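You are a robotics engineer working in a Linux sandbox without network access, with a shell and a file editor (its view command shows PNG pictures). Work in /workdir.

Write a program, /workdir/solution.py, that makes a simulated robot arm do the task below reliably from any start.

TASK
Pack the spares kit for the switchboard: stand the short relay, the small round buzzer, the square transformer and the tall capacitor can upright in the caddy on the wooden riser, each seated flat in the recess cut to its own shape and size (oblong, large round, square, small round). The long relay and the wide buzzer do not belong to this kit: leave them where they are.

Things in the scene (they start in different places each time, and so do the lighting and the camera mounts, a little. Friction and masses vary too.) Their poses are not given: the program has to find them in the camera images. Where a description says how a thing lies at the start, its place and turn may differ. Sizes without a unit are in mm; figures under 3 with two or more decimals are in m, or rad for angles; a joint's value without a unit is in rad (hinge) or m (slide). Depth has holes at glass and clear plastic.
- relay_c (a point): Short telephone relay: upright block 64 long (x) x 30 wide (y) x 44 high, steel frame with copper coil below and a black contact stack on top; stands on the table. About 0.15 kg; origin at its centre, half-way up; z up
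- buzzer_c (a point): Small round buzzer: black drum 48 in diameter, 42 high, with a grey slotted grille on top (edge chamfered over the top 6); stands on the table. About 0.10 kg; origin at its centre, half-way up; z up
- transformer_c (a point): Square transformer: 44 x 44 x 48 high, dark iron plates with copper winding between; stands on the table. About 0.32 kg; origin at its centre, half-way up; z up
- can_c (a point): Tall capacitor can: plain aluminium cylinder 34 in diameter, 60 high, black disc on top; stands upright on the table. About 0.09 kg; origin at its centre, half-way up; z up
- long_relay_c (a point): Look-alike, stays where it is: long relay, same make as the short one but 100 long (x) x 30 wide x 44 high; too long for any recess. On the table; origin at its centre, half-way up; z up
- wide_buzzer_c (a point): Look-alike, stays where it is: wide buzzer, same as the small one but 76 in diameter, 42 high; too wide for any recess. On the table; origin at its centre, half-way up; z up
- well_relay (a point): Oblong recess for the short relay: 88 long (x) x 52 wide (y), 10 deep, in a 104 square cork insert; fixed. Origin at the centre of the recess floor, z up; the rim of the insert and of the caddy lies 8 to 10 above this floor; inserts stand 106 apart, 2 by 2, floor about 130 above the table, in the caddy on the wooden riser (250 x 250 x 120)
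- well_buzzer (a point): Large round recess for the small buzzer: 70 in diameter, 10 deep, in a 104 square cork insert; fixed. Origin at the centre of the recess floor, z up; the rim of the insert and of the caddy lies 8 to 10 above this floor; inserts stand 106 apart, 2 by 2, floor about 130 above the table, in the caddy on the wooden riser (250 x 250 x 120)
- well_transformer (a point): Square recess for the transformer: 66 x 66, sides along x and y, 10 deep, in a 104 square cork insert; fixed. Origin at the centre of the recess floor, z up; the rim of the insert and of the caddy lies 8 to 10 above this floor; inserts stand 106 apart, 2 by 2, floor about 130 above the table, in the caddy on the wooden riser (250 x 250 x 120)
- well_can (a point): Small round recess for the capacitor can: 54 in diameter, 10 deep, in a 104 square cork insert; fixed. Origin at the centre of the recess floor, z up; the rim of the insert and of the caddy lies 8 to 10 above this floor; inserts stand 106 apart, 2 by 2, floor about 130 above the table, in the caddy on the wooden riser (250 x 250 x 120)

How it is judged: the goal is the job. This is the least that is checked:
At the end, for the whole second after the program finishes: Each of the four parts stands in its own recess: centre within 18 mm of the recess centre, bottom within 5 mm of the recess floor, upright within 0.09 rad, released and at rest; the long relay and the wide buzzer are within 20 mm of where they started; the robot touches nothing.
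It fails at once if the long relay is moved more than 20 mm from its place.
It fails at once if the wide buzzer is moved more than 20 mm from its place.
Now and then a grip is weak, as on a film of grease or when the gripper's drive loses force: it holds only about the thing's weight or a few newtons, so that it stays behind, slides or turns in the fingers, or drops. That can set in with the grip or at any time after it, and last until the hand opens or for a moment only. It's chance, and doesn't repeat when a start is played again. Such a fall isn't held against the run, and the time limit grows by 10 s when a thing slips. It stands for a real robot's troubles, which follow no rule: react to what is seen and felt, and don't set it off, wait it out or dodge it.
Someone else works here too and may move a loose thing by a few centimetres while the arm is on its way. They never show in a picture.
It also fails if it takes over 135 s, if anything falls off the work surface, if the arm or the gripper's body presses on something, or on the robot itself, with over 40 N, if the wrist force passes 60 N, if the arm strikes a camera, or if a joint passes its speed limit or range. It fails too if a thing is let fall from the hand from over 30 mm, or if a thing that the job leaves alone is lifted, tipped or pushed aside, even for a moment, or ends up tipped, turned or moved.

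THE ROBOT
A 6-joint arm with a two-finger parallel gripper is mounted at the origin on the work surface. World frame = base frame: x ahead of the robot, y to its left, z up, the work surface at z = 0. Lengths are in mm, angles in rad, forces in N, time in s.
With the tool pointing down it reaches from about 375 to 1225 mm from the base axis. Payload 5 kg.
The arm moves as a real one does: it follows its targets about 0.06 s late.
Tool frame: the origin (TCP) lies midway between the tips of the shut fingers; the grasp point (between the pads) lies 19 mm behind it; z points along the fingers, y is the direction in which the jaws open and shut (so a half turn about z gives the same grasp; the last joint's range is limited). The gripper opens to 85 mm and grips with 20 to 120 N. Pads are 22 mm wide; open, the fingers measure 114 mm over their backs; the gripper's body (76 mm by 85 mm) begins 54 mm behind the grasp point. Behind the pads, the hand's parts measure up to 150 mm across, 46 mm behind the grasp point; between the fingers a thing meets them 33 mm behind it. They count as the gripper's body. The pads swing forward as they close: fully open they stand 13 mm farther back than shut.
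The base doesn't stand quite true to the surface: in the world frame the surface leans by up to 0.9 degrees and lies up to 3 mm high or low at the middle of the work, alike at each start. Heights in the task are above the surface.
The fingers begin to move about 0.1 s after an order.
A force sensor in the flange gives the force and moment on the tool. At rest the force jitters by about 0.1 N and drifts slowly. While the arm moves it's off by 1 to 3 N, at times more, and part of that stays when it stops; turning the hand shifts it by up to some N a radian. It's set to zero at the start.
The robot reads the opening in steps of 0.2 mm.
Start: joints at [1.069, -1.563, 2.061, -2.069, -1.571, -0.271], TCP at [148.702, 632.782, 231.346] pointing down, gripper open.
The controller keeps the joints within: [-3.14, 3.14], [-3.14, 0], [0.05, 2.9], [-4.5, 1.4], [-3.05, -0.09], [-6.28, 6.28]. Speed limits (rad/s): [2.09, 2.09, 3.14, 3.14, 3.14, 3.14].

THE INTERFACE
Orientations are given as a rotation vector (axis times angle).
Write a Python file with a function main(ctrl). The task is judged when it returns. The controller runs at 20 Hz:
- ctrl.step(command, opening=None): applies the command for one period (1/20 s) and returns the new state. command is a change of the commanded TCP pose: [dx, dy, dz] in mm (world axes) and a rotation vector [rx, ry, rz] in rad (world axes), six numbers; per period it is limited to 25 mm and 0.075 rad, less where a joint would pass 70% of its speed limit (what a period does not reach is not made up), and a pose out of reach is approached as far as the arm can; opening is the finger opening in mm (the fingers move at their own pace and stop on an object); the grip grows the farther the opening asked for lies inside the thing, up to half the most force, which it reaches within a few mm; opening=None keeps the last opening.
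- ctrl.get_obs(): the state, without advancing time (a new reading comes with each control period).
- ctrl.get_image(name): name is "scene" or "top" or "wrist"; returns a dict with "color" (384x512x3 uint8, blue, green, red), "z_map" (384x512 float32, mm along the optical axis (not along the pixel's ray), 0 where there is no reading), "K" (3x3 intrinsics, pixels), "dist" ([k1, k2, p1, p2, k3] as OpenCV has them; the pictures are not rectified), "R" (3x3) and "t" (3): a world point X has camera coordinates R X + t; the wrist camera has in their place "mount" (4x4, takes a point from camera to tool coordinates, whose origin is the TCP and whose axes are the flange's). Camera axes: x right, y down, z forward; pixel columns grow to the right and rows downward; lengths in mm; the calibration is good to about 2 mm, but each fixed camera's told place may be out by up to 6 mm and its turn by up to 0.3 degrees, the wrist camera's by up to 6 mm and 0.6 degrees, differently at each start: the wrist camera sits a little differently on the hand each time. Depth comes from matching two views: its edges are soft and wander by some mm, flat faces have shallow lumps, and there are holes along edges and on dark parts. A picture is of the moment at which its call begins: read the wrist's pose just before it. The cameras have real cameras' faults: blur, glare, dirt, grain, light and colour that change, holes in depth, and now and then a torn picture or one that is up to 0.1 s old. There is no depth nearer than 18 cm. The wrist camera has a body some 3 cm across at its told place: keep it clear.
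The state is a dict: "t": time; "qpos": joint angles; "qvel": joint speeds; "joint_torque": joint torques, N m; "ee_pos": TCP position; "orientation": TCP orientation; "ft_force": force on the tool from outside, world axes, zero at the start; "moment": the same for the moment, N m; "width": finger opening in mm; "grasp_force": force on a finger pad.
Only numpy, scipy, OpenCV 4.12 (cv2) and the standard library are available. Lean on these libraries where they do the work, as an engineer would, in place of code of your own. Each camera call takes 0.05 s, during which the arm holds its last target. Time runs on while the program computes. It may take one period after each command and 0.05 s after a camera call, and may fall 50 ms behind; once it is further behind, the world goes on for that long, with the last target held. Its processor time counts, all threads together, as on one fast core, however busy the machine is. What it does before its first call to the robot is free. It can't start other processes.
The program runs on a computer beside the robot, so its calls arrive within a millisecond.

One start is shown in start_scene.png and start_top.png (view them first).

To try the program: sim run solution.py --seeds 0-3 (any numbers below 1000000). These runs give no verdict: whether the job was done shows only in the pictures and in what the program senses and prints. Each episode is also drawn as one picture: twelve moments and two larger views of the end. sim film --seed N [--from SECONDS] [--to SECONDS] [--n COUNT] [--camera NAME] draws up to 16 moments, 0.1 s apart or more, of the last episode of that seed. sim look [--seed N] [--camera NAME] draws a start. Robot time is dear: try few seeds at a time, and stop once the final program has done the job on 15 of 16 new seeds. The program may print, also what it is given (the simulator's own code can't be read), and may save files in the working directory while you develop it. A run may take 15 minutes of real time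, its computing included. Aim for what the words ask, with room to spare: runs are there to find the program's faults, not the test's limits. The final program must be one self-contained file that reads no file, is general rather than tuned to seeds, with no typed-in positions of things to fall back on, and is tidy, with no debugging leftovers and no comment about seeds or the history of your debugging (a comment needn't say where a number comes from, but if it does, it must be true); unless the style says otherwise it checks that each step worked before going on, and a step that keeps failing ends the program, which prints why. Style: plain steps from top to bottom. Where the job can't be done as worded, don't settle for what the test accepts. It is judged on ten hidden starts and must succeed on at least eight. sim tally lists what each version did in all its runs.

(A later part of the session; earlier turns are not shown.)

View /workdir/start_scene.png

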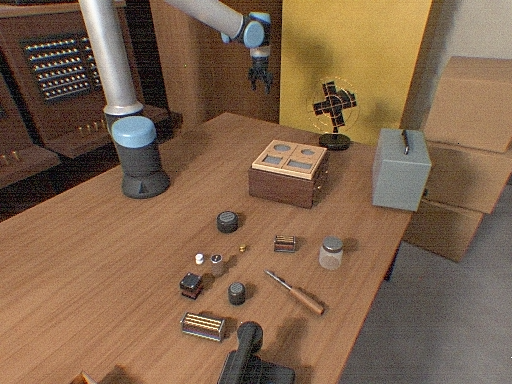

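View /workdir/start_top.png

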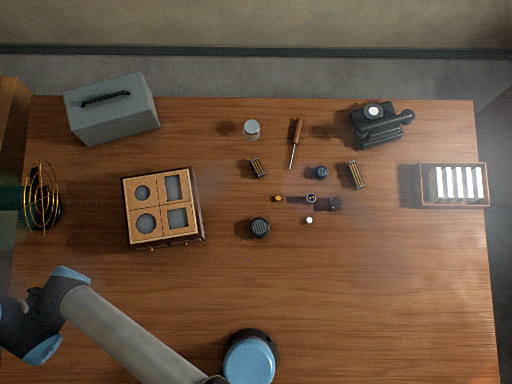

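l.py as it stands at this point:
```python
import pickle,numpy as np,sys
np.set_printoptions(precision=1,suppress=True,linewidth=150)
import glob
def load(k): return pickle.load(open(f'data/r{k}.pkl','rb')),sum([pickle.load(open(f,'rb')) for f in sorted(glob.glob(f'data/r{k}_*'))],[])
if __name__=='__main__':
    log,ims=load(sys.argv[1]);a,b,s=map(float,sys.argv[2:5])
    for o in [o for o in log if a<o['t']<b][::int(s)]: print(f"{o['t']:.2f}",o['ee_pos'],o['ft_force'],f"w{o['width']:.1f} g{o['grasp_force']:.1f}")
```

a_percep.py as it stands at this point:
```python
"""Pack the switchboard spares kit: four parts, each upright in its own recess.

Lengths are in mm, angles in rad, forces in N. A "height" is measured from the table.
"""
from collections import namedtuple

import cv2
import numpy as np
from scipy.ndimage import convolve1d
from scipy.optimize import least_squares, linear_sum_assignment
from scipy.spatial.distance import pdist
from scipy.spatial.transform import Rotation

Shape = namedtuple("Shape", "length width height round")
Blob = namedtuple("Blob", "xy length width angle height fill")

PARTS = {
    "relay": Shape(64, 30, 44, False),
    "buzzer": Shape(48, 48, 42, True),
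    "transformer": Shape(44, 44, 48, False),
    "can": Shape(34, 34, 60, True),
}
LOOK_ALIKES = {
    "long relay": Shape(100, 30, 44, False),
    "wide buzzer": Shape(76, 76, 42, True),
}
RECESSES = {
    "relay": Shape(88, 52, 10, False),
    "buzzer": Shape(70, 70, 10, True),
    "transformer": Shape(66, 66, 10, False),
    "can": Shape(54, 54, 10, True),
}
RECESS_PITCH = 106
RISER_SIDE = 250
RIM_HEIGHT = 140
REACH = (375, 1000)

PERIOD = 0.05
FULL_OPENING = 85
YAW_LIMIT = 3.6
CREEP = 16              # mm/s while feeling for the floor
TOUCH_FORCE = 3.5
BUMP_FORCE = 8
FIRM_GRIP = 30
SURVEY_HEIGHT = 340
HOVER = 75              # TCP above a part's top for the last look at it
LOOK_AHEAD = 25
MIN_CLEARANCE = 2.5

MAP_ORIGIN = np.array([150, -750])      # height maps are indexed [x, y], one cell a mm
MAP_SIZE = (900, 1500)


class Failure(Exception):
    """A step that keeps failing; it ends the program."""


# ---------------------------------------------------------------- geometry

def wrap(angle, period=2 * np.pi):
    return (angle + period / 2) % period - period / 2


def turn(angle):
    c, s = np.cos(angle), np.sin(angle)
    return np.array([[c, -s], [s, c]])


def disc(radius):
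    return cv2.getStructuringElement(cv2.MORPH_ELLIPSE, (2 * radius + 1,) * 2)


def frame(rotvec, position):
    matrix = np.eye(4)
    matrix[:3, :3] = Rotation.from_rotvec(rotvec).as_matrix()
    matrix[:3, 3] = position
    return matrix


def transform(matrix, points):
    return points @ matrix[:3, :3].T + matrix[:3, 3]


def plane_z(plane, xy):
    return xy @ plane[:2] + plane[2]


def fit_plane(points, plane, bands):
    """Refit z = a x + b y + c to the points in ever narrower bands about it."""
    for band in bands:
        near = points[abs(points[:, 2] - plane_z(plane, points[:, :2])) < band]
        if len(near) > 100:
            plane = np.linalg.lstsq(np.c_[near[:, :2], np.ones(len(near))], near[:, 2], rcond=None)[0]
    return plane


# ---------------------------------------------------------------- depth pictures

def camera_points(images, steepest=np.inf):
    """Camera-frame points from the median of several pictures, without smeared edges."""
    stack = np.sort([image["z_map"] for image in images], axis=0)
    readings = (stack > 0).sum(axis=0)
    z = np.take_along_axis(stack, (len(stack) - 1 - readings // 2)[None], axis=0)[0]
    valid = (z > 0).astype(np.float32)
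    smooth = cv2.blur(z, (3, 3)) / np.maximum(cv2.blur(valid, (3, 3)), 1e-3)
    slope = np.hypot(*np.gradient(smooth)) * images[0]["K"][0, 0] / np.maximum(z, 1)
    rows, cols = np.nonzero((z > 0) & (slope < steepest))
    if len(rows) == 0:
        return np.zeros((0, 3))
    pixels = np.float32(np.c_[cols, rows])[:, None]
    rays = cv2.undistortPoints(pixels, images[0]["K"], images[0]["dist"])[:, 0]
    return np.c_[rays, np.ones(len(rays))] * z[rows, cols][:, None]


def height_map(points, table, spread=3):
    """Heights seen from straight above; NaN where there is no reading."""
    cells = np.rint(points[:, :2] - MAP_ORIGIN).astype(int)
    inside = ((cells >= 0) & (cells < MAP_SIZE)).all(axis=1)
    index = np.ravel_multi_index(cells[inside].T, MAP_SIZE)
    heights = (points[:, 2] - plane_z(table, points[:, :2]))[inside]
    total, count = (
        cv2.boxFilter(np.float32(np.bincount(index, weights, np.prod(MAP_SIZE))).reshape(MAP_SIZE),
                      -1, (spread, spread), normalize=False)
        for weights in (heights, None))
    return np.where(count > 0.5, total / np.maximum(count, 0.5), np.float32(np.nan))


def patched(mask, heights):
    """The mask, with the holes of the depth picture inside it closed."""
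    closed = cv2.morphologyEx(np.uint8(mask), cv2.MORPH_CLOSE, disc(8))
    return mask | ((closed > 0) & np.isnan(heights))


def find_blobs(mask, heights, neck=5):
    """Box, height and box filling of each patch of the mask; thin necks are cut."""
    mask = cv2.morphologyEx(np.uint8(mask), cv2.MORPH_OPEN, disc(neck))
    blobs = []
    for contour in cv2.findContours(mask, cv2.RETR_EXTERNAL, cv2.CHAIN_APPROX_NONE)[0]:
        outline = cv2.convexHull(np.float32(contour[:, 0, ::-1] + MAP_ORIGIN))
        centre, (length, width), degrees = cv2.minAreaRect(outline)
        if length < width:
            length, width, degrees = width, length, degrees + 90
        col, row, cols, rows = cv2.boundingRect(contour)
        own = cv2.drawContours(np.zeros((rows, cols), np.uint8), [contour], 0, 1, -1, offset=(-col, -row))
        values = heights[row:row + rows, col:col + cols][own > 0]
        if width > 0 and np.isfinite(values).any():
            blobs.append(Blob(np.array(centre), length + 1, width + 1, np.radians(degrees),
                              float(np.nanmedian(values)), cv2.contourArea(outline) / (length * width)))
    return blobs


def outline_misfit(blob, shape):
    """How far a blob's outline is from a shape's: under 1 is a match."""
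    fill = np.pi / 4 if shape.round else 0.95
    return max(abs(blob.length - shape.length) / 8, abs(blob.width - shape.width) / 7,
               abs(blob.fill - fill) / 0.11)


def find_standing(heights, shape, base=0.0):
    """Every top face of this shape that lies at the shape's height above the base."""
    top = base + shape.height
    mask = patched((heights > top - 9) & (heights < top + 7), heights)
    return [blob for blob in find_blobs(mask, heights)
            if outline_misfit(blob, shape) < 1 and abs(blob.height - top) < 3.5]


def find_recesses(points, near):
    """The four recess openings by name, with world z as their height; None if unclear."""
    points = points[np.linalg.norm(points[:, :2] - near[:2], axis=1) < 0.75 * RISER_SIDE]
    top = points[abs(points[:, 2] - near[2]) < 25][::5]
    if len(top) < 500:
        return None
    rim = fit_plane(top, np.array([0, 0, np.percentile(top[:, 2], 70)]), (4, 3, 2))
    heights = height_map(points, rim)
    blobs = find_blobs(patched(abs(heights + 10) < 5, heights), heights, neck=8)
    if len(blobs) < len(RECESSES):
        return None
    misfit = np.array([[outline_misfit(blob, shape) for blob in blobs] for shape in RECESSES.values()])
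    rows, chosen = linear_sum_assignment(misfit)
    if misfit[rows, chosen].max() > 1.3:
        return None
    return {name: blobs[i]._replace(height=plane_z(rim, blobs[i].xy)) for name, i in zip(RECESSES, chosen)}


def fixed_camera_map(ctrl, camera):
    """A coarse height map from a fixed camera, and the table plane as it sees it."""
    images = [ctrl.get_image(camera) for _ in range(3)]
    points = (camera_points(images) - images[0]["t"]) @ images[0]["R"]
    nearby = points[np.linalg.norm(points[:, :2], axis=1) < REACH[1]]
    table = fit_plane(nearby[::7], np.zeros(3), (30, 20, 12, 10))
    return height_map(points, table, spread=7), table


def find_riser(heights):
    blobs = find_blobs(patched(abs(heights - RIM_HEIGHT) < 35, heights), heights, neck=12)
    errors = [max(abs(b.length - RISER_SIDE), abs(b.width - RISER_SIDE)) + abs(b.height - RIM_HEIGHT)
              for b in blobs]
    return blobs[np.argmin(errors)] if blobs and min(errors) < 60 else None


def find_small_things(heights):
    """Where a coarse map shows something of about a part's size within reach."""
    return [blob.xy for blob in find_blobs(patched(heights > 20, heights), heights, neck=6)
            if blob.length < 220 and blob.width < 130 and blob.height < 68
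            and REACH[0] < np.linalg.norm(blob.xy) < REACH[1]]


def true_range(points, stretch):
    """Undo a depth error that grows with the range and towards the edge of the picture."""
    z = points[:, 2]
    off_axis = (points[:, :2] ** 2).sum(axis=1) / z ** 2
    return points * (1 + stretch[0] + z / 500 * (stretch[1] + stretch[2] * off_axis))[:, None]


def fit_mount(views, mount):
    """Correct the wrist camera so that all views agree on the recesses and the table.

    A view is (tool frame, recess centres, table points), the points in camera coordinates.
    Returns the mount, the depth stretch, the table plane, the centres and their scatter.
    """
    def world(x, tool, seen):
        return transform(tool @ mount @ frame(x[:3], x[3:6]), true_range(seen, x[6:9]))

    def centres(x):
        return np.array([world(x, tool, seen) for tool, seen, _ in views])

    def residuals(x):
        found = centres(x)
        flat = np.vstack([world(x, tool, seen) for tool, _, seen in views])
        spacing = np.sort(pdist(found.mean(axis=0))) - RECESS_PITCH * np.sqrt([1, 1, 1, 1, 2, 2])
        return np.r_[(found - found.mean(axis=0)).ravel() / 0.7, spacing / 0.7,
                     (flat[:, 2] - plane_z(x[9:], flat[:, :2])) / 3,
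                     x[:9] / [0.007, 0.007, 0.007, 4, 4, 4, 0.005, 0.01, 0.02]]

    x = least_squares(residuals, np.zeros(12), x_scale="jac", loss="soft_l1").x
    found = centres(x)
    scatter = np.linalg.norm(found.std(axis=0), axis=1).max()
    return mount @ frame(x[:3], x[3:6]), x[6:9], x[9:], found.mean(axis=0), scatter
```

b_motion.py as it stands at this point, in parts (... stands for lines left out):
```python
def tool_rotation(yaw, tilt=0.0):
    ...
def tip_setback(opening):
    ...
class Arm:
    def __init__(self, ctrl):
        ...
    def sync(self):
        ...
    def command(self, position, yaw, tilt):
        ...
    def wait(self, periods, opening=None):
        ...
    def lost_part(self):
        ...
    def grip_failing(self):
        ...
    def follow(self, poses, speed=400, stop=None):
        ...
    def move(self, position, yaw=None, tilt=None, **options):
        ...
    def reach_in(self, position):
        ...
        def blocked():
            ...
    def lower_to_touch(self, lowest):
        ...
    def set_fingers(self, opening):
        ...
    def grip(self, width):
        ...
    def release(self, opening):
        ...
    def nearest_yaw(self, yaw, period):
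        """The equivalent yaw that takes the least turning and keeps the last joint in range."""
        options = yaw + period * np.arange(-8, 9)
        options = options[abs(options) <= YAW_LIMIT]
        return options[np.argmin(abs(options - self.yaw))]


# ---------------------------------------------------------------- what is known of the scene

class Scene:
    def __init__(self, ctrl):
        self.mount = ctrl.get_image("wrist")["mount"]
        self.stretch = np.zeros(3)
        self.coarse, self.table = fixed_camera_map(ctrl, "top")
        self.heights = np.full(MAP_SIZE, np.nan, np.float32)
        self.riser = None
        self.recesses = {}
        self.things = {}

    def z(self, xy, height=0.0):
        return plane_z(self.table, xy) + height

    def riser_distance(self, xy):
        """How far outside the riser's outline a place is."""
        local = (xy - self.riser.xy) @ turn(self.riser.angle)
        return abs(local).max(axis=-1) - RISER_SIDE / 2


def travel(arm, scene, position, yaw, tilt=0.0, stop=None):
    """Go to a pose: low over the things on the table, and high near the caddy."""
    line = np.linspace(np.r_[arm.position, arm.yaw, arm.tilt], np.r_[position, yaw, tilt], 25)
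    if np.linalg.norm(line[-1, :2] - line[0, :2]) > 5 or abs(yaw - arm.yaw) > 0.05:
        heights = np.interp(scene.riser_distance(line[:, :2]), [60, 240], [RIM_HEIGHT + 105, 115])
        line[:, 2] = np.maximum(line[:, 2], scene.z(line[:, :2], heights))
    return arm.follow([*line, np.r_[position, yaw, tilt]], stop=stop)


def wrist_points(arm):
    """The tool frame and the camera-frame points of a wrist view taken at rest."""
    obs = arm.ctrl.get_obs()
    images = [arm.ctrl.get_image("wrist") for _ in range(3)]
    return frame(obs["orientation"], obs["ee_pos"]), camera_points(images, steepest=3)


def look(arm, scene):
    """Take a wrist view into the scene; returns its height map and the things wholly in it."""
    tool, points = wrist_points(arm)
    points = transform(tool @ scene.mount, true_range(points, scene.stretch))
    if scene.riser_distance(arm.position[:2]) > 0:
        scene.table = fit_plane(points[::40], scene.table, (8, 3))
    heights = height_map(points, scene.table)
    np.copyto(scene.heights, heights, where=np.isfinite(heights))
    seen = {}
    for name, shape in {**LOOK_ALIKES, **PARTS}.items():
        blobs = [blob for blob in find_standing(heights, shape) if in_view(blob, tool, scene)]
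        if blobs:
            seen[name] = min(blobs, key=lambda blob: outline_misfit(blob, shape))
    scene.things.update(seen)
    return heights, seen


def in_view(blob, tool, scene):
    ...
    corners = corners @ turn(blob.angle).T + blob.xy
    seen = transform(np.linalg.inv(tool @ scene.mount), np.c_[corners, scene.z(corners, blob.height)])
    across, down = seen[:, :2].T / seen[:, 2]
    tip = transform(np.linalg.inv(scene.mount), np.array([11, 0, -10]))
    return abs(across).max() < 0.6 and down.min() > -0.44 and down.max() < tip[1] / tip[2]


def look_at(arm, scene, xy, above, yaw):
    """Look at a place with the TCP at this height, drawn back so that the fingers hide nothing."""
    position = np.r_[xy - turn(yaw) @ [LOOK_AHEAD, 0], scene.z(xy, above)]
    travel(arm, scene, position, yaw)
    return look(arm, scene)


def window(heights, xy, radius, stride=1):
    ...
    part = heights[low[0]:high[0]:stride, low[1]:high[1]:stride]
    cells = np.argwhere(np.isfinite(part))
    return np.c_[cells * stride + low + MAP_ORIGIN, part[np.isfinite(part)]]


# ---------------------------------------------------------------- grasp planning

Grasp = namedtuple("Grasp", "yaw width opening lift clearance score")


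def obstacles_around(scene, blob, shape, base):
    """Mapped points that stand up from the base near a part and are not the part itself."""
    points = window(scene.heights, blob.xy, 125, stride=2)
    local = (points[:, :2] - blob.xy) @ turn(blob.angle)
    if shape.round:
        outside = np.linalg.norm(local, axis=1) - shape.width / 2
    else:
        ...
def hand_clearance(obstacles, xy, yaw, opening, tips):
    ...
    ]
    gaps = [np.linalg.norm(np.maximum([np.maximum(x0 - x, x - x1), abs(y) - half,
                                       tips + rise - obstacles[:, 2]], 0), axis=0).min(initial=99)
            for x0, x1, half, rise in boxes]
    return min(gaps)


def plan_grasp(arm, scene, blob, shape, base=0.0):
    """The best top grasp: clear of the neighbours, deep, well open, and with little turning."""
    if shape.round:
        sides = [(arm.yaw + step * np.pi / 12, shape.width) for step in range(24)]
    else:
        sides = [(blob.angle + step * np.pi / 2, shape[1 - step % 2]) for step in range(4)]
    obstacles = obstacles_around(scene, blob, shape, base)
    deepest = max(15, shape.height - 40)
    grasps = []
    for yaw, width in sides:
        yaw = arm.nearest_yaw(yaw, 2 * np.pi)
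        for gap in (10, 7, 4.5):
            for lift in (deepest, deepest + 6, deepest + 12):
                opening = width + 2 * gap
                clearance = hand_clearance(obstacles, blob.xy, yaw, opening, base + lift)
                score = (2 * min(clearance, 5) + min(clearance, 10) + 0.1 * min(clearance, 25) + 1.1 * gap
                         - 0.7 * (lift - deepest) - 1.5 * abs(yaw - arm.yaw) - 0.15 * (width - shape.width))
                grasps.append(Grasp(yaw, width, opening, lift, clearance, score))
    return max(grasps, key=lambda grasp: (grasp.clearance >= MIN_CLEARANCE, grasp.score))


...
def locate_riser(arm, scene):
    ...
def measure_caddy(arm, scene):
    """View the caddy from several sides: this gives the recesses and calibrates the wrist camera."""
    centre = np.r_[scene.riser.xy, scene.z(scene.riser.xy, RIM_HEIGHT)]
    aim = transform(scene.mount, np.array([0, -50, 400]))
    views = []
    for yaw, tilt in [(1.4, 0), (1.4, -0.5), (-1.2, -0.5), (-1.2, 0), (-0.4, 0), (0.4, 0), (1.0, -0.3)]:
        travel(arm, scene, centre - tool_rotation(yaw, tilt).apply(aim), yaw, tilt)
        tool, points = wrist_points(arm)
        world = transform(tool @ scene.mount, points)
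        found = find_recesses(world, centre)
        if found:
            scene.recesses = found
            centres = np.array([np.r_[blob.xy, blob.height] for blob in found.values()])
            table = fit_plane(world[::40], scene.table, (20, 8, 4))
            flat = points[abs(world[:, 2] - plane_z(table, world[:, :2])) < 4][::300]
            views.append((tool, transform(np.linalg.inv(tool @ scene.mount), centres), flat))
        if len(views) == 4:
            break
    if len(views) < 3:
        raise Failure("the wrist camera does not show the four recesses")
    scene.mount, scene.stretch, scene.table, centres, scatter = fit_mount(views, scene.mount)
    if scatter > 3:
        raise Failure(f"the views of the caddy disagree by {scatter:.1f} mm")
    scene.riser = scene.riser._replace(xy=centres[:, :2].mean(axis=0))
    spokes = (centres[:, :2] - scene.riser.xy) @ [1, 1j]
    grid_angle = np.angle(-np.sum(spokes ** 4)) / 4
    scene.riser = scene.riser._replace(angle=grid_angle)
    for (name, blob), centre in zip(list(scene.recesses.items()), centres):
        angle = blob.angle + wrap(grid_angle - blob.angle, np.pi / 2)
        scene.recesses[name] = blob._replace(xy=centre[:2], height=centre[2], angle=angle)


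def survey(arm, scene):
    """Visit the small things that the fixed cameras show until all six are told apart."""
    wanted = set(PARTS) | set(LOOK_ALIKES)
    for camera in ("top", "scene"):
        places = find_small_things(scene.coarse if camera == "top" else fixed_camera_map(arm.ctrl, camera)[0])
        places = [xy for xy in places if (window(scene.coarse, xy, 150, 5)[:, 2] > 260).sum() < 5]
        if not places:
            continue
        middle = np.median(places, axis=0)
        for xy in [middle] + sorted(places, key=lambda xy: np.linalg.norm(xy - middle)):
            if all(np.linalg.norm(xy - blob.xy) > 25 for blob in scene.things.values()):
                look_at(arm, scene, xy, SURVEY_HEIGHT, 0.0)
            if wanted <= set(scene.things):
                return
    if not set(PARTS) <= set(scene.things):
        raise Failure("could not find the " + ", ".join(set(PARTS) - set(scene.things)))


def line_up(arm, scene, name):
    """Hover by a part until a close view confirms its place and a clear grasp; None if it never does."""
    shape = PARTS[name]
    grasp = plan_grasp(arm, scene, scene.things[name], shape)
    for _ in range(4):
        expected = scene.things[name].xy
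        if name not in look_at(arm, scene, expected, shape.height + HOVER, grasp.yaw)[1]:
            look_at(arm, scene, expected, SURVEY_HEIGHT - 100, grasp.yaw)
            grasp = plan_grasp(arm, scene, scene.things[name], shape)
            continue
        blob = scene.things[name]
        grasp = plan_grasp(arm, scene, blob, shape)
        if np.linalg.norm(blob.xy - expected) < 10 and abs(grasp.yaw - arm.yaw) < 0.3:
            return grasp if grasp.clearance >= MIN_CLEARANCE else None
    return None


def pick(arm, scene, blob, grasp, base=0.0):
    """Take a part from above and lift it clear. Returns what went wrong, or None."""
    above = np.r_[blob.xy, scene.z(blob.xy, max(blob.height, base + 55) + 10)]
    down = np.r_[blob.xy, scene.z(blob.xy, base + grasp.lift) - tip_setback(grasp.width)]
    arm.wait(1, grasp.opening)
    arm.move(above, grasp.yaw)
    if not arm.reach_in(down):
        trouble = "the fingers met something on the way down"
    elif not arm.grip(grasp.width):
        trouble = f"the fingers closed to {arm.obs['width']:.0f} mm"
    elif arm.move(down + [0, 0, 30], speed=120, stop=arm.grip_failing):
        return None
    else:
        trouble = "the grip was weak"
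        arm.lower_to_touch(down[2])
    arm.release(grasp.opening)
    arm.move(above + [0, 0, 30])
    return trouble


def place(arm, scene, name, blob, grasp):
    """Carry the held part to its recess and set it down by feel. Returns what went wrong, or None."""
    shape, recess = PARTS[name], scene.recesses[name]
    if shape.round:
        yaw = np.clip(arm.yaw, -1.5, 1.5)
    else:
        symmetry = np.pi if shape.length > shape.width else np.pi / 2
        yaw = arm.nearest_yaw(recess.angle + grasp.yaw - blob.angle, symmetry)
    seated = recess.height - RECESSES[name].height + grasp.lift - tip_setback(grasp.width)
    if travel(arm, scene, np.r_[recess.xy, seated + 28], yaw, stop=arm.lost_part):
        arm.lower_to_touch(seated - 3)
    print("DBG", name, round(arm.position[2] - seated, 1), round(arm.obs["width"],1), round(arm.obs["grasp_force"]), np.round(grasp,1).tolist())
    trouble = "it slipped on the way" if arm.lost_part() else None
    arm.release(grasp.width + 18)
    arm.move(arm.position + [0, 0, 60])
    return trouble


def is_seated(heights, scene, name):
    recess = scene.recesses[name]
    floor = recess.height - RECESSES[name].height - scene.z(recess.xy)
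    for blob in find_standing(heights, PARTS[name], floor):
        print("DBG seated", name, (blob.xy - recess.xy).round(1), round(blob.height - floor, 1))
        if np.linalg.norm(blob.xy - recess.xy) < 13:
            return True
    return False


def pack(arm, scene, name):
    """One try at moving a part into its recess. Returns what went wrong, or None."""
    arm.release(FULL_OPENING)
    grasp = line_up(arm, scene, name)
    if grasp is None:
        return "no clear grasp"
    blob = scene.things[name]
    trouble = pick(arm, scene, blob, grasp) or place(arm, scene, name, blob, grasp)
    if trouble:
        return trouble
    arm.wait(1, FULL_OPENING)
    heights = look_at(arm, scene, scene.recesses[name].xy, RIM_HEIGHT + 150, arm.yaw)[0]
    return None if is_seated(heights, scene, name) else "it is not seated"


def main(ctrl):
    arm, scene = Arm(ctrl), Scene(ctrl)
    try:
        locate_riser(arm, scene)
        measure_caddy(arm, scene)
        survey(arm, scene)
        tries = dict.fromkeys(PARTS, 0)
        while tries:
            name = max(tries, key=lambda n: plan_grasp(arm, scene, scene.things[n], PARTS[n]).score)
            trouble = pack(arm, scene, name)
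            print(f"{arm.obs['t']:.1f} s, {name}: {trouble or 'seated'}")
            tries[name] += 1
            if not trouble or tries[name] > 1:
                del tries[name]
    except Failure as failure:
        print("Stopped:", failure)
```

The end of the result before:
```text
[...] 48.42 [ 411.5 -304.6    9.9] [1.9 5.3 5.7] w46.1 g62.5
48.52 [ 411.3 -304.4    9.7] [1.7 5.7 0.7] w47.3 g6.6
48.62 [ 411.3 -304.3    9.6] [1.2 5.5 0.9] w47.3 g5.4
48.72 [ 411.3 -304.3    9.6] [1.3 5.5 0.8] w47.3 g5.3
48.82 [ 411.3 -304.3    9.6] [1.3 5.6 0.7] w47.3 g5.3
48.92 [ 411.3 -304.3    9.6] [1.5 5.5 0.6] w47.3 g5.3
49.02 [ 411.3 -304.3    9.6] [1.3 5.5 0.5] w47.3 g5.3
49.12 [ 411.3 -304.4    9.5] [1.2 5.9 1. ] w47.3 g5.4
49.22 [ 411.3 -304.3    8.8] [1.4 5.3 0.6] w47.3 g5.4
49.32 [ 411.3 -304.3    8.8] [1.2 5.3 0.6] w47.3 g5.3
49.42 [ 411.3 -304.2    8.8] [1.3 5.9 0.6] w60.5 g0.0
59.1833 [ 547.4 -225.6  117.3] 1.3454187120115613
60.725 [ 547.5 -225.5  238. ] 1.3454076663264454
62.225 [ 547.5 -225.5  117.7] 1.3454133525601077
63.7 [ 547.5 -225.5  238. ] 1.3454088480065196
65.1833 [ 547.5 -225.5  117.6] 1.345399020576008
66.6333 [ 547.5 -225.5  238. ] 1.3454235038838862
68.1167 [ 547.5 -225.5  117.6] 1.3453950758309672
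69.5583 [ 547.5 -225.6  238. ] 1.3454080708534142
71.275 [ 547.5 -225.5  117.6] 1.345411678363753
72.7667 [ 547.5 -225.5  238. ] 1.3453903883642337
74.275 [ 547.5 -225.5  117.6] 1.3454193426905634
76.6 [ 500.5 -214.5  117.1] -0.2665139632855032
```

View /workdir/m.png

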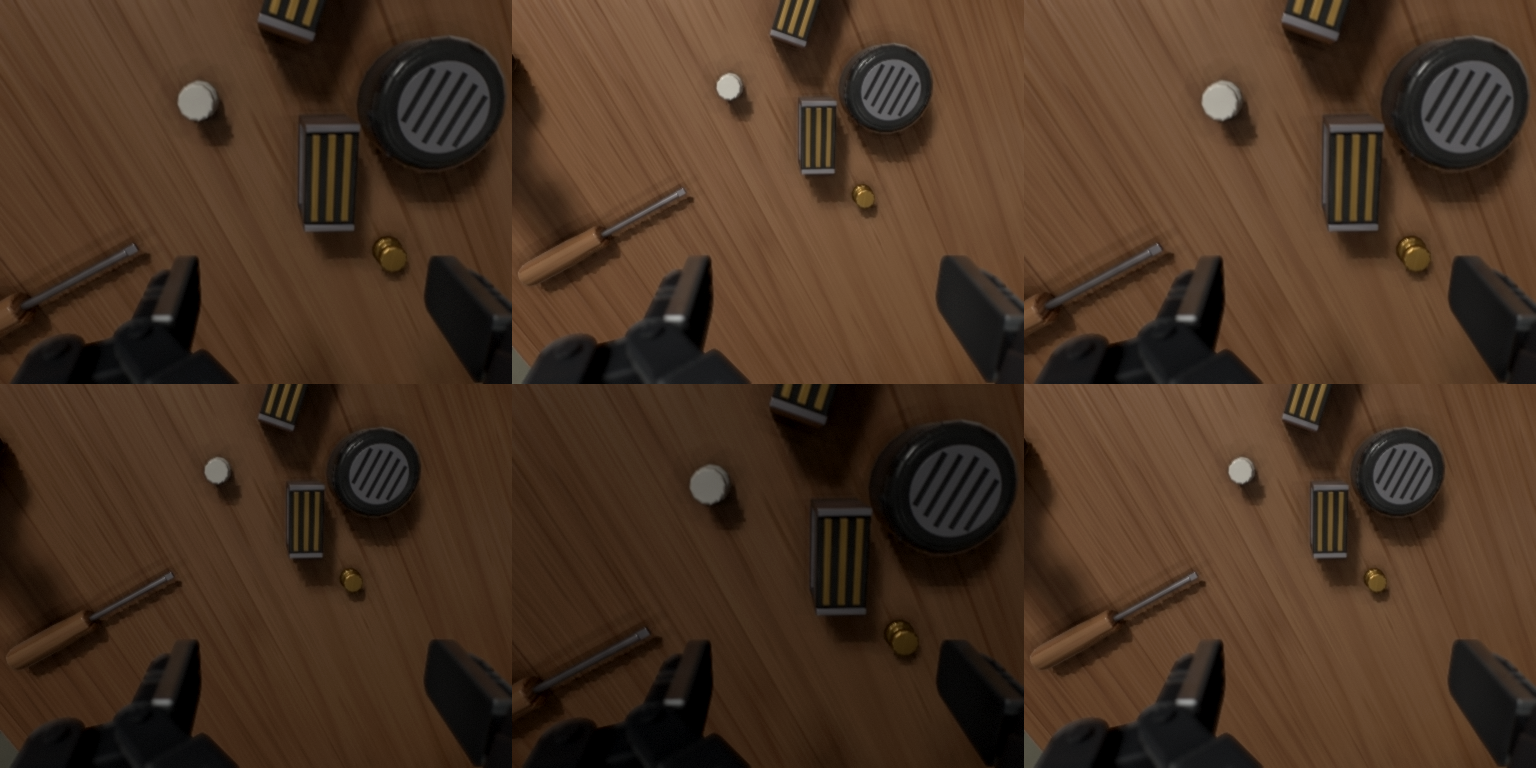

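```bash
cd /workdir; python3 - <<'E'
def rep(a,b,new):
    global s
    i=s.index(a);j=s.index(b,i) if b else len(s);s=s[:i]+new+s[j:]
s=open('a_percep.py').read()
rep("def find_blobs","def outline_misfit",'''def find_blobs(mask, heights, neck=5):
    """Box, height and box filling of each patch of the mask; patches are split at thin necks."""
    count, labels, boxes, _ = cv2.connectedComponentsWithStats(cv2.erode(np.uint8(mask), disc(neck)))
    blobs = []
    for label in range(1, count):
        corner = np.maximum(boxes[label, [1, 0]] - neck - 1, 0)
        area = tuple(slice(low, low + size + 2 * neck + 2) for low, size in zip(corner, boxes[label, [3, 2]]))
        own = (cv2.dilate(np.uint8(labels[area] == label), disc(neck)) > 0) & mask[area]
        outline = cv2.convexHull(np.float32(np.argwhere(own) + corner + MAP_ORIGIN).copy())
        centre, (length, width), degrees = cv2.minAreaRect(outline)
        if length < width:
            length, width, degrees = width, length, degrees + 90
        values = heights[area][own]
        if width > 0 and np.isfinite(values).any():
            blobs.append(Blob(np.array(centre), length + 1, width + 1, np.radians(degrees),
                              float(np.nanmedian(values)), cv2.contourArea(outline) / (length * width)))
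    return blobs


def without(heights, things, level=0.0):
    """A copy of the map with these things, given by name, flattened to a level."""
    heights = heights.copy()
    for name, blob in things.items():
        centre = (blob.xy - MAP_ORIGIN)[::-1]
        box = (tuple(centre), (blob.width + 6, blob.length + 6), -np.degrees(blob.angle))
        if THINGS[name].round and blob.fill < 0.87:
            cv2.ellipse(heights, box, float(level), -1)
        else:
            cv2.fillConvexPoly(heights, np.int32(np.rint(cv2.boxPoints(box))), float(level))
    return heights


''')
rep("def find_standing","def find_recesses",'''def find_standing(heights, shape, base=0.0):
    """The top faces of this shape at the shape's height above the base, best match first."""
    top = base + shape.height
    mask = patched((heights > top - 9) & (heights < top + 7), heights)
    blobs = [blob for neck in (5, 11) for blob in find_blobs(mask, heights, neck)
             if outline_misfit(blob, shape) < 1 and abs(blob.height - top) < 3.5]
    return sorted(blobs, key=lambda blob: outline_misfit(blob, shape))


''')
s=s.replace("RECESSES = {","THINGS = {**LOOK_ALIKES, **PARTS}\nRECESSES = {")
s=s.replace('''angle height fill")\n''','''angle height fill")\nGrasp = namedtuple("Grasp", "yaw width opening base lift clearance score")\n''')
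s=s.replace("MIN_CLEARANCE = 2.5\n","MIN_CLEARANCE = 2.0\nROLL_TILTS = (np.pi / 6, -np.pi / 3)\nMAX_TRIES = 4\n")
open('a_percep.py','w').write(s)

s=open('b_motion.py').read()
s=s.replace('Grasp = namedtuple("Grasp", "yaw width opening lift clearance score")\n\n\n','')
s=s.replace("        self.things = {}\n","""        self.things = {}        # where each thing last stood
        self.strays = {}        # parts that got away, and where to start looking for them
        self.picture = None     # the latest wrist picture
        self.camera = None      # the wrist camera's frame when it was taken
""")
s=s.replace('''    def riser_distance(''','''    def others(self, name):
        return {other: blob for other, blob in self.things.items() if other != name and other not in self.strays}

    def riser_distance(''')
s=s.replace("return arm.follow([*line, np.r_[position, yaw, tilt]], stop=stop)","return arm.follow([*line, np.r_[position, yaw, tilt]], 380 if arm.held_width else 480, stop)")
rep("def wrist_points","def look_at",'''def wrist_view(arm):
    """The tool frame, the camera-frame points and a picture, taken at rest."""
    obs = arm.ctrl.get_obs()
    images = [arm.ctrl.get_image("wrist") for _ in range(3)]
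    return frame(obs["orientation"], obs["ee_pos"]), camera_points(images, steepest=3), images[-1]


def look(arm, scene):
    """Take a wrist view into the scene; returns its height map and the things standing in it."""
    tool, points, scene.picture = wrist_view(arm)
    scene.camera = tool @ scene.mount
    points = transform(scene.camera, true_range(points, scene.stretch))
    if scene.riser_distance(arm.position[:2]) > 0:
        scene.table = fit_plane(points[::40], scene.table, (8, 3))
    heights = height_map(points, scene.table)
    np.copyto(scene.heights, heights, where=np.isfinite(heights))
    seen = {}
    for name, shape in THINGS.items():
        last = scene.things.get(name)
        if name in scene.strays or (last and np.linalg.norm(last.xy - arm.position[:2]) > 200):
            continue
        fixed = {other: blob for other, blob in scene.others(name).items() if other in LOOK_ALIKES}
        for blob in find_standing(without(heights, fixed), shape):
            if in_view(scene, blob) and (last is None or np.linalg.norm(blob.xy - last.xy) < 80):
                seen[name] = scene.things[name] = blob
                break
    return heights, seen


def in_view(scene, blob):
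    """Whether a blob is cut off neither by the latest picture's edges nor by the fingers."""
    corners = CORNERS * [blob.length / 2 + 2, blob.width / 2 + 2] @ turn(blob.angle).T + blob.xy
    seen = transform(np.linalg.inv(scene.camera), np.c_[corners, scene.z(corners, blob.height)])
    across, down = seen[:, :2].T / seen[:, 2]
    tip = transform(np.linalg.inv(scene.mount), np.array([11, 0, -10]))
    return abs(across).max() < 0.6 and down.min() > -0.44 and down.max() < tip[1] / tip[2]


def project(picture, camera, points):
    seen = transform(np.linalg.inv(camera), points)
    return cv2.projectPoints(seen, np.zeros(3), np.zeros(3), picture["K"], picture["dist"])[0][:, 0]


def face_colours(scene, centre, half_u, half_v):
    """A face-on cut-out of the latest picture: rows run along half_u, columns along half_v."""
    steps = np.linspace(-1, 1, 32)
    points = centre + steps[:, None, None] * half_u + steps[None, :, None] * half_v
    pixels = np.float32(project(scene.picture, scene.camera, points.reshape(-1, 3))).reshape(32, 32, 2)
    smooth = cv2.GaussianBlur(np.float32(scene.picture["color"]), (0, 0), 1)
    return cv2.remap(smooth, pixels, None, cv2.INTER_LINEAR, borderMode=cv2.BORDER_REPLICATE)


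def face_detail(scene, name, centre, half_u, half_v):
    """The contrast within a part's end face: tops are patterned and bottoms are plain."""
    inner = 0.55 if PARTS[name].round else 0.8
    grey = face_colours(scene, centre, inner * half_u, inner * half_v).mean(axis=2)
    return np.std(grey - cv2.GaussianBlur(grey, (0, 0), 4)) / (grey.mean() + 5)


''')
s=s.replace('''    travel(arm, scene, position, yaw)
    return look''','''    arm.wait(1, FULL_OPENING)
    travel(arm, scene, position, yaw)
    return look''')
s=s.replace("tool, points = wrist_points(arm)","tool, points, _ = wrist_view(arm)")
rep("def plan_grasp","# ------",'''def plan_grasp(arm, scene, blob, shape, turns=range(4)):
    """The best top grasp: clear of the neighbours, deep, well open, and with little turning."""
    if shape.round:
        sides = [(arm.yaw + step * np.pi / 12, shape.width) for step in range(24)]
    else:
        sides = [(blob.angle + step * np.pi / 2, shape.length if step % 2 else shape.width) for step in turns]
    base = blob.height - shape.height if blob.height > RIM_HEIGHT else 0.0
    obstacles = obstacles_around(scene, blob, shape, base)
    deepest = np.clip(15, shape.height - 40, shape.height - 26)
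    grasps = []
    for yaw, width in sides:
        yaw = arm.nearest_yaw(yaw, 2 * np.pi)
        for gap in (10, 7, 4.5):
            for lift in (deepest, deepest + 6, deepest + 14):
                opening = width + 2 * gap
                clearance = hand_clearance(obstacles, blob.xy, yaw, opening, base + lift)
                score = (2 * min(clearance, 5) + min(clearance, 10) + 0.1 * min(clearance, 25) + 1.1 * gap
                         - 0.7 * (lift - deepest) - 1.5 * abs(yaw - arm.yaw) - 0.15 * (width - shape.width))
                grasps.append(Grasp(yaw, width, opening, base, lift, clearance, score))
    return max(grasps, key=lambda grasp: (grasp.clearance >= MIN_CLEARANCE, grasp.score))


# ---------------------------------------------------------------- picking and placing

def slid_in_hand(scene, before, after, top):
    """Whether the held part, its top this far behind the TCP, moved between two wrist pictures."""
    corners = project(before, scene.mount, np.c_[CORNERS * [20, 11], np.full(4, -top)])
    limit = before["color"].shape[1::-1]
    (left, up), (right, down) = np.clip([corners.min(axis=0), corners.max(axis=0)], 40, limit).astype(int)
    old, new = (cv2.GaussianBlur(np.float32(image["color"]).mean(axis=2), (0, 0), 1.5) for image in (before, after))
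    match = cv2.matchTemplate(new[up - 40:down + 10, left - 20:right + 20], old[up:down, left:right],
                              cv2.TM_CCOEFF_NORMED)
    print("DBG slide", np.unravel_index(match.argmax(), match.shape)[0] - 40, round(match.max(), 2), round(match[36:45, 16:25].max(), 2))
    return match.max() > max(0.6, match[36:45, 16:25].max() + 0.1)


def take_hold(arm, scene, blob, grasp, down):
    """Grip, and test the grip with a short lift; a weak one is put back and taken afresh."""
    top = scene.z(blob.xy, blob.height) - down[2]
    for _ in range(MAX_TRIES):
        if not arm.reach_in(down):
            return "the fingers met something on the way down"
        if not arm.grip(grasp.width):
            return f"the fingers closed to {arm.obs['width']:.0f} mm"
        before = arm.ctrl.get_image("wrist")
        if (arm.move(down + [0, 0, 20], speed=100, stop=arm.grip_failing) and not arm.grip_failing()
                and not slid_in_hand(scene, before, arm.ctrl.get_image("wrist"), top)):
            return None
        if arm.lost_part():
            return "it slipped out of the fingers"
        report(arm, "weak grip, taking hold again")
        arm.lower_to_touch(down[2])
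        arm.release(grasp.opening)
    return "the grip stayed weak"


def pick(arm, scene, name, blob, grasp):
    """Take a part from above. Returns what went wrong, or None."""
    if grasp.clearance < MIN_CLEARANCE:
        return "there is no room for the fingers"
    above = np.r_[blob.xy, scene.z(blob.xy, blob.height + 12)]
    down = np.r_[blob.xy, scene.z(blob.xy, grasp.base + grasp.lift) - tip_setback(grasp.width)]
    arm.wait(1, grasp.opening)
    arm.follow([np.r_[blob.xy, arm.position[2], grasp.yaw, 0], np.r_[above, grasp.yaw, 0]])
    trouble = take_hold(arm, scene, blob, grasp, down)
    if trouble:
        arm.release(grasp.opening)
        arm.move(above + [0, 0, 30])
    else:
        scene.heights = without(scene.heights, {name: blob._replace(length=blob.length + 8, width=blob.width + 8)}, np.nan)
    return trouble


def put_down(arm, scene, grasp, spot, yaw):
    """Carry the held part to a spot (x, y, z of the floor) and set it down by feel; False if it fell."""
    rest = spot + [0, 0, grasp.lift - tip_setback(grasp.width)]
    if travel(arm, scene, rest + [0, 0, 28], yaw, stop=arm.lost_part):
        arm.lower_to_touch(rest[2] - 3)
    kept = not arm.lost_part()
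    print("DBG put", round(arm.position[2] - rest[2], 1), round(arm.obs["width"],1), round(arm.obs["grasp_force"]), np.round(grasp,1).tolist())
    arm.release(grasp.width + 18)
    arm.move(arm.position + [0, 0, 55])
    return kept


# ---------------------------------------------------------------- a part that got away

def resting_shapes(shape):
    """How a part can rest: on an end first, then lying, with its own axis as the length."""
    return [shape, Shape(shape.height, shape.length, shape.width, False),
            Shape(shape.height, shape.width, shape.length, False)]


def spot_stray(scene, heights, name):
    """The unaccounted-for thing in a view that is most like the part: (blob, resting shape) or None."""
    heights = without(heights, scene.others(name))
    found = []
    for low, high, base, slack in ((21, 75, 0, 4), (RIM_HEIGHT + 14, RIM_HEIGHT + 75, RIM_HEIGHT - 5, 14)):
        for rough in find_blobs(patched((heights > low) & (heights < high), heights), heights, neck=9):
            top = np.percentile(window(heights, rough.xy, 12)[:, 2].tolist() + [rough.height], 80)
            for blob in find_blobs(patched(abs(heights - top) < 13, heights), heights, neck=7):
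                if np.linalg.norm(blob.xy - rough.xy) < 20 and in_view(scene, blob):
                    for rest in resting_shapes(PARTS[name]):
                        outline = rest._replace(length=max(rest[:2]), width=min(rest[:2]))
                        misfit = outline_misfit(blob, outline) + abs(top - base - rest.height) / slack
                        found.append((misfit, blob._replace(height=top), rest))
    misfit, blob, rest = min(found, key=lambda entry: entry[0], default=(np.inf, None, None))
    print("DBG stray", misfit, blob, rest)
    if misfit > 2.5:
        return None
    if rest != PARTS[name]:
        blob = blob._replace(angle=lying_axis(scene, heights, name, blob, rest), length=rest.length, width=rest.width)
    return blob, rest


def lying_axis(scene, heights, name, blob, rest):
    """The direction from end to end of a lying part."""
    if abs(rest.length - rest.width) > 10:
        along_box = rest.length > rest.width
    elif PARTS[name].round:         # a drum's ridge runs along its axis
        points = window(heights, blob.xy, 22)
        ridge = points[points[:, 2] > blob.height - 3, :2] @ turn(blob.angle)
        along_box = ridge[:, 0].std() > ridge[:, 1].std()
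    else:                           # plates and winding are stacked along the axis
        u, v = np.c_[turn(blob.angle).T, [0, 0]] * 17
        colours = face_colours(scene, np.r_[blob.xy, scene.z(blob.xy, blob.height)], u, v)
        copper = colours[..., 2] - colours[..., 0]
        along_box = copper.mean(axis=1).std() > copper.mean(axis=0).std()
    return blob.angle if along_box else blob.angle + np.pi / 2


def search_places(arm, scene, name):
    yield scene.strays[name]
    yield scene.riser.xy
    for camera in ("top", "scene"):
        places = find_small_things(fixed_camera_map(arm.ctrl, camera)[0])
        for xy in sorted(places, key=lambda xy: np.linalg.norm(xy - scene.strays[name])):
            if scene.open_above(xy) and all(np.linalg.norm(xy - b.xy) > 25 for b in scene.others(name).values()):
                yield xy


def find_stray(arm, scene, name):
    """Search for a part, then view it closely. Returns its blob and its resting shape."""
    for xy in search_places(arm, scene, name):
        above = SURVEY_HEIGHT + 30 if scene.riser_distance(xy) < 100 else SURVEY_HEIGHT - 80
        found = spot_stray(scene, look_at(arm, scene, xy, above, arm.yaw)[0], name)
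        if found:
            heights = look_at(arm, scene, found[0].xy, scene.hover(found[0]) + 15, arm.yaw)[0]
            return spot_stray(scene, heights, name) or found
    raise Failure(f"the {name} got away and cannot be found")


def rolling_yaw(xy):
    """The yaw at which the hand leans sideways and a little outwards, which keeps the wrist high."""
    return np.arctan2(xy[1], xy[0]) - np.pi / 2 - 0.3


def room_to_roll(scene, xy, blob):
    """Whether there is bare table at a place, and room around it for the leaning hand and wrist."""
    if not 550 <= np.linalg.norm(xy) <= 760:
        return False
    coarse = np.where(abs(scene.coarse) < 22, 0, scene.coarse)
    points = window(np.where(np.isnan(scene.heights), coarse, scene.heights), xy, 480, stride=6)
    points = points[(np.linalg.norm(points[:, :2] - blob.xy, axis=1) > 45) | (points[:, 2] > 100)]
    x, y = ((points[:, :2] - xy) @ turn(rolling_yaw(xy))).T
    height, distance = points[:, 2], np.hypot(x, y)
    blocked = (((distance < 85) & (abs(height) > 8)) | ((distance < 130) & (height > 30))
               | ((x < -85) & (abs(y) < 70) & (height > -0.55 * x - 35))
               | ((np.minimum(distance, np.hypot(x + 250, y)) < 230) & (height > 75)))
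    return (distance < 85).sum() > 400 and blocked.sum() < 4


def move_to_clearing(arm, scene, name, blob, rest):
    spots = [turn(bearing) @ [radius, 0] for bearing in np.arange(-1.1, 1.1, 0.08) for radius in (560, 620, 680)]
    spots.sort(key=lambda xy: np.linalg.norm(xy - blob.xy))
    xy = next((xy for xy in spots if room_to_roll(scene, xy, blob)), None)
    if xy is None:
        raise Failure(f"there is no room to stand the {name} up again")
    grasp = plan_grasp(arm, scene, blob, rest, (0, 2) if PARTS[name].round else range(4))
    if grasp.clearance < MIN_CLEARANCE:
        grasp = plan_grasp(arm, scene, blob, rest)
    yaw = arm.nearest_yaw(rolling_yaw(xy) + grasp.yaw - blob.angle, np.pi)
    return not pick(arm, scene, name, blob, grasp) and put_down(arm, scene, grasp, np.r_[xy, scene.z(xy)], yaw)


def top_direction(arm, scene, name, blob, rest):
    """View both ends of a lying part at a slant; returns the direction in which its top faces."""
    yaw = arm.nearest_yaw(blob.angle + np.pi / 2, np.pi)
    detail = {}
    for angle in (blob.angle, blob.angle + np.pi):
        outward, sideways = turn(angle).T
        look_at(arm, scene, blob.xy + 150 * outward + turn(yaw) @ [0, scene.mount[1, 3]], 125, yaw)
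        centre = np.r_[blob.xy + outward * rest.length / 2, scene.z(blob.xy, rest.height / 2)]
        detail[angle] = face_detail(scene, name, centre, np.r_[sideways, 0] * rest.width / 2,
                                    np.array([0, 0, rest.height / 2]))
    print("DBG ends", detail)
    return max(detail, key=detail.get)


def roll_over(arm, scene, blob, rest, direction):
    """Give a part a quarter turn, so that the side facing this direction comes to face up."""
    yaw = rolling_yaw(blob.xy) + wrap(direction - rolling_yaw(blob.xy))
    grip_height = max(rest.height / 2, rest.height - 22, 18)
    final_height = max(rest.length / 2, 22)
    xy = blob.xy + turn(yaw) @ [final_height - rest.length / 2, 0]

    def pose(height, yaw, tilt, back=0):
        reach = tool_rotation(yaw, tilt).apply([0, 0, 10 + tip_setback(rest.width) - back])
        return np.r_[np.r_[xy, scene.z(xy, height)] + reach, yaw, tilt]

    first, last = (yaw, ROLL_TILTS[0]), (rolling_yaw(blob.xy), ROLL_TILTS[1])
    arm.follow([pose(125, yaw, 0), pose(grip_height, *first, back=80), pose(grip_height, *first, back=40)])
    if arm.reach_in(pose(grip_height, *first)[:3]) and arm.grip(rest.width):
        if arm.follow([pose(58, *first)], speed=120, stop=arm.grip_failing):
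            arm.follow([pose(58, *angles) for angles in np.linspace(first, last, 8)] + [pose(final_height + 12, *last)])
            arm.lower_to_touch(pose(final_height - 4, *last)[2])
        else:
            arm.lower_to_touch(pose(grip_height, *first)[2])
    arm.release(rest.width + 24)
    clear = arm.position + arm.rotation.apply([0, 0, -40]) + [0, 0, 50]
    arm.follow([np.r_[clear, arm.yaw, arm.tilt], pose(200, arm.yaw, 0)])


def recover(arm, scene, name):
    """Find a part that got away and, if it has toppled, stand it up. Returns its blob."""
    in_clearing = False
    for _ in range(6):
        blob, rest = find_stray(arm, scene, name)
        on_end = rest == PARTS[name]
        u, v = np.c_[turn(blob.angle).T, [0, 0]]
        centre = np.r_[blob.xy, scene.z(blob.xy, blob.height)]
        print("DBG detail", arm.obs["t"], face_detail(scene, name, centre, u * rest.length / 2, v * rest.width / 2))
        if on_end and face_detail(scene, name, centre, u * rest.length / 2, v * rest.width / 2) > PLAIN_FACE:
            del scene.strays[name]
            scene.things[name] = blob
            return blob
        report(arm, f"the {name} is {'upside down' if on_end else 'on its side'}")
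        in_clearing = in_clearing and np.linalg.norm(blob.xy - scene.strays[name]) < 30
        if in_clearing or room_to_roll(scene, blob.xy, blob):
            direction = rolling_yaw(blob.xy)
            if not on_end:
                direction = top_direction(arm, scene, name, blob, rest)
            elif not rest.round:
                direction += wrap(blob.angle - direction, np.pi)
            roll_over(arm, scene, blob, rest, direction)
            scene.strays[name], in_clearing = blob.xy, True
        else:
            in_clearing = move_to_clearing(arm, scene, name, blob, rest)
            scene.strays[name] = arm.position[:2]
    raise Failure(f"the {name} could not be stood up again")


''')
s=s.replace('''    def others(''','''    def open_above(self, xy):
        """Whether the hand can pass over a place at survey height."""
        return (window(self.coarse, xy, 150, stride=5)[:, 2] > 220).sum() < 5

    def hover(self, blob):
        """The TCP height for a close look at a thing."""
        return max(blob.height + HOVER, RIM_HEIGHT + 75 if self.riser_distance(blob.xy) < 105 else 0)

    def others(''')
s=s.replace("if (window(scene.coarse, xy, 150, 5)[:, 2] > 260).sum() < 5]","if scene.open_above(xy)]")
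rep("def line_up",None,'''def line_up(arm, scene, name):
    """Hover by a part, turned for the grasp, until a close view confirms its place; None if none does."""
    blob = None
    for _ in range(3):
        expected = scene.things[name]
        yaw = plan_grasp(arm, scene, expected, PARTS[name]).yaw
        blob = look_at(arm, scene, expected.xy, scene.hover(expected), yaw)[1].get(name)
        if blob is None:
            blob = look_at(arm, scene, expected.xy, SURVEY_HEIGHT - 80, yaw)[1].get(name)
            if blob is None or np.linalg.norm(blob.xy - expected.xy) < 5:
                break
        elif abs(plan_grasp(arm, scene, blob, PARTS[name]).yaw - yaw) < 0.6:
            break
    return blob


def find_seated(heights, scene, name):
    """The part's blob if it stands level on the floor of its recess, else None."""
    recess = scene.recesses[name]
    floor = recess.height - RECESSES[name].height - scene.z(recess.xy)
    for blob in find_standing(heights, PARTS[name], floor):
        top = window(heights, blob.xy, 22)
        top = top[np.linalg.norm(top[:, :2] - blob.xy, axis=1) < 0.36 * PARTS[name].width]
        slope = np.linalg.norm(fit_plane(top, np.array([0, 0, blob.height]), (6, 2))[:2])
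        print("DBG seated", name, (blob.xy - recess.xy).round(1), round(blob.height - floor, 1), round(slope, 3))
        if np.linalg.norm(blob.xy - recess.xy) < 13 and slope < 0.1:
            return blob
    return None


def pack(arm, scene, name):
    """One try at moving a part into its recess. Returns what went wrong, or None."""
    shape, recess = PARTS[name], scene.recesses[name]
    blob = None if name in scene.strays else line_up(arm, scene, name)
    if blob is None:
        scene.strays.setdefault(name, scene.things[name].xy)
        blob = recover(arm, scene, name)

    grasp = plan_grasp(arm, scene, blob, shape)
    trouble = pick(arm, scene, name, blob, grasp)
    if trouble:
        return trouble

    if shape.round:
        yaw = np.clip(arm.yaw, -2, 2)
    else:
        symmetry = np.pi if shape.length > shape.width else np.pi / 2
        yaw = arm.nearest_yaw(recess.angle + grasp.yaw - blob.angle, symmetry)
    if not put_down(arm, scene, grasp, np.r_[recess.xy, recess.height - RECESSES[name].height], yaw):
        scene.strays[name] = arm.position[:2]
        return "it fell on the way"

    for above in (RIM_HEIGHT + 135, RIM_HEIGHT + 190):
        seated = find_seated(look_at(arm, scene, recess.xy, above, arm.yaw)[0], scene, name)
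        if seated:
            scene.things[name] = seated
            return None
    scene.strays[name] = recess.xy
    return "it is not seated"


def unseated_parts(arm, scene):
    """View the whole caddy, and closely any part in doubt; returns the parts that are not seated."""
    yaw = arm.nearest_yaw(scene.riser.angle, np.pi / 2)
    heights = look_at(arm, scene, scene.riser.xy, SURVEY_HEIGHT + 50, yaw)[0]
    for name, recess in scene.recesses.items():
        if not (find_seated(heights, scene, name)
                or find_seated(look_at(arm, scene, recess.xy, RIM_HEIGHT + 135, yaw)[0], scene, name)):
            scene.strays[name] = recess.xy
    return list(scene.strays)


def main(ctrl):
    arm, scene = Arm(ctrl), Scene(ctrl)
    try:
        # 1. Find the riser, measure the recesses and calibrate the wrist camera on them.
        locate_riser(arm, scene)
        measure_caddy(arm, scene)

        # 2. Tell the four parts from the look-alikes and the clutter.
        survey(arm, scene)

        # 3. Pack the parts, always the one with the most room around it first.
        to_pack = list(PARTS)
        tries = dict.fromkeys(PARTS, 0)
        while to_pack:
            name = max(to_pack, key=lambda n: (n in scene.strays, plan_grasp(arm, scene, scene.things[n], PARTS[n]).score))
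            if tries[name] == MAX_TRIES:
                raise Failure(f"the {name} is not packed after {MAX_TRIES} tries")
            tries[name] += 1
            trouble = pack(arm, scene, name)
            report(arm, f"{name}: {trouble or 'seated'}")
            if not trouble:
                to_pack.remove(name)

            # 4. Check the full caddy; a part that has been upset is packed again.
            if not to_pack:
                to_pack = unseated_parts(arm, scene)
        report(arm, "all four parts are seated")
    except Failure as failure:
        report(arm, f"stopped: {failure}")
''')
s=s.replace('''# ---------------------------------------------------------------- what is known''','''def report(arm, message):
    print(f"{arm.obs['t']:5.1f} s  {message}")


# ---------------------------------------------------------------- what is known''')
open('b_motion.py','w').write(s)
s=open('a_percep.py').read()
s=s.replace("MAX_TRIES = 4\n","PLAIN_FACE = 0.04\nMAX_TRIES = 4\n").replace("MAP_SIZE = (900, 1500)\n","MAP_SIZE = (900, 1500)\nCORNERS = np.array([[1, 1], [1, -1], [-1, 1], [-1, -1]])\n")
open('a_percep.py','w').write(s)
E
cat a_percep.py b_motion.py > sol.py; rm a_percep.py b_motion.py
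cat > t2.py <<'E'
from sol import *
from l import load
import time
# replay recorded views: detection and top-face detail
for k in (91317,26007,60854,55749):
    log,ims=load(k)
    class C:
        def get_obs(s): return s.q[0][1]
        def get_image(s,n): return s.q.pop(0)[2]
    c=C();c.q=list(ims);arm=Arm(c);sc=Scene(c);locate_riser(arm,sc)
    c.q=[x for x in c.q if x[0]=='wrist'][12:]
    while c.q:
        arm.obs=c.get_obs();arm.sync();t0=time.process_time();H,seen=look(arm,sc);dt=time.process_time()-t0
        o=[]
        for n,b in seen.items():
            if n in PARTS:
                u,v=np.c_[turn(b.angle).T,[0,0]];r=PARTS[n]
                o.append(f"{n} m{outline_misfit(b,r):.2f} d{face_detail(sc,n,np.r_[b.xy,sc.z(b.xy,b.height)],u*r.length/2,v*r.width/2):.3f}")
        print(k,round(arm.obs['t']),arm.position.round(),round(dt,2),o)
    b=sc.things['can'];t0=time.time()
    print([xy.round().tolist() for xy in [turn(a)@[r,0] for a in np.arange(-1.1,1.1,.08) for r in (560,620,680)] if room_to_roll(sc,xy,b)],time.time()-t0)
E
python3 t2.py
```

```text
91317 11 [ 535. -216.  341.] 0.57 ['relay m0.37 d0.218', 'transformer m0.16 d0.200']
91317 12 [ 624. -171.  340.] 0.54 ['relay m0.25 d0.213', 'buzzer m0.35 d0.113', 'transformer m0.36 d0.152', 'can m0.29 d0.175']
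91317 14 [ 423. -238.  340.] 0.49 []
91317 16 [ 630. -149.  134.] 0.62 ['can m0.31 d0.221']
91317 28 [445. 361. 292.] 0.2 []
91317 31 [626. -68. 116.] 0.74 ['buzzer m0.45 d0.204']
91317 42 [454. 259. 291.] 0.19 []
91317 45 [566.   8. 123.] 0.66 ['transformer m0.36 d0.202']
91317 56 [568. 371. 292.] 0.21 []
91317 59 [ 547. -226.  117.] 0.8 ['relay m0.44 d0.283']
91317 61 [ 548. -226.  238.] 0.63 ['relay m0.46 d0.244']
91317 62 [ 547. -226.  118.] 0.62 ['relay m0.41 d0.266']
91317 64 [ 548. -226.  238.] 0.64 ['relay m0.39 d0.243']
91317 65 [ 547. -226.  118.] 0.64 ['relay m0.50 d0.284']
91317 67 [ 547. -226.  238.] 0.64 ['relay m0.44 d0.247']
91317 68 [ 547. -226.  118.] 0.64 ['relay m0.48 d0.283']
91317 70 [ 547. -226.  238.] 0.63 ['relay m0.33 d0.243']
91317 71 [ 547. -226.  118.] 0.63 ['relay m0.47 d0.283']
91317 73 [ 547. -226.  238.] 0.56 ['relay m0.33 d0.243']
91317 74 [ 547. -226.  118.] 0.55 ['relay m0.41 d0.284']
91317 77 [ 501. -215.  117.] 0.58 ['relay m0.34 d0.282']
91317 89 [571. 266. 291.] 0.15 []
[] 0.9115462303161621
26007 11 [ 546. -165.  341.] 0.68 ['relay m0.14 d0.321', 'can m0.29 d0.308']
26007 12 [ 628. -224.  340.] 0.63 ['relay m0.18 d0.314']
26007 13 [ 766. -165.  340.] 0.58 []
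26007 15 [ 538. -397.  339.] 0.42 ['buzzer m0.30 d0.153', 'transformer m0.20 d0.243']
26007 17 [ 542. -397.  115.] 0.47 ['buzzer m0.29 d0.253']
26007 25 [ 541. -396.  114.] 0.49 ['buzzer m0.27 d0.233']
26007 33 [411. -58. 134.] 0.52 ['can m0.17 d0.349']
26007 45 [454. 201. 292.] 0.22 []
26007 48 [ 470. -394.  121.] 0.63 ['buzzer m0.34 d0.223', 'transformer m0.33 d0.565']
26007 60 [375. 234. 290.] 0.17 []
26007 62 [ 561. -113.  117.] 0.7 ['relay m0.27 d0.411']
26007 74 [489. 332. 292.] 0.17 []
[[293.0, -477.0]] 0.9354090690612793
60854 11 [ 572. -158.  341.] 0.67 ['relay m0.20 d0.211', 'transformer m0.49 d0.152', 'can m0.57 d0.146']
60854 12 [ 426. -143.  340.] 0.59 ['buzzer m0.71 d0.069', 'transformer m0.41 d0.152']
60854 14 [ 619. -376.  339.] 0.48 ['relay m0.23 d0.185']
60854 16 [ 598. -148.  134.] 0.57 ['can m0.29 d0.161']
60854 28 [629. 279. 292.] 0.18 []
60854 30 [ 438. -125.  122.] 0.74 ['transformer m0.38 d0.181']
60854 42 [612. 171. 291.] 0.19 []
60854 45 [ 389. -302.  115.] 0.66 ['buzzer m0.35 d0.165']
60854 52 [ 386. -301.  115.] 0.48 ['buzzer m0.29 d0.157']
60854 64 [508. 187. 291.] 0.2 []
60854 66 [ 589. -332.  116.] 0.75 ['relay m0.46 d0.269']
60854 79 [524. 292. 291.] 0.19 []
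[] 0.9827275276184082
55749 11 [ 549. -198.  341.] 0.67 ['relay m0.15 d0.238', 'buzzer m0.29 d0.103', 'transformer m0.46 d0.162', 'can m0.29 d0.168']
55749 13 [ 577. -197.  117.] 0.62 ['buzzer m0.25 d0.167']
55749 25 [487. 327. 292.] 0.16 []
55749 27 [504.  32. 135.] 0.63 ['can m0.29 d0.188']
55749 35 [505.  31. 136.] 0.5 ['can m0.43 d0.212']
55749 43 [469. -78. 123.] 0.57 ['transformer m0.25 d0.215']
55749 55 [525. 458. 293.] 0.19 []
55749 58 [ 525. -320.  117.] 0.75 ['relay m0.23 d0.263']
55749 71 [410. 363. 292.] 0.17 []
[] 0.8233108520507812
```

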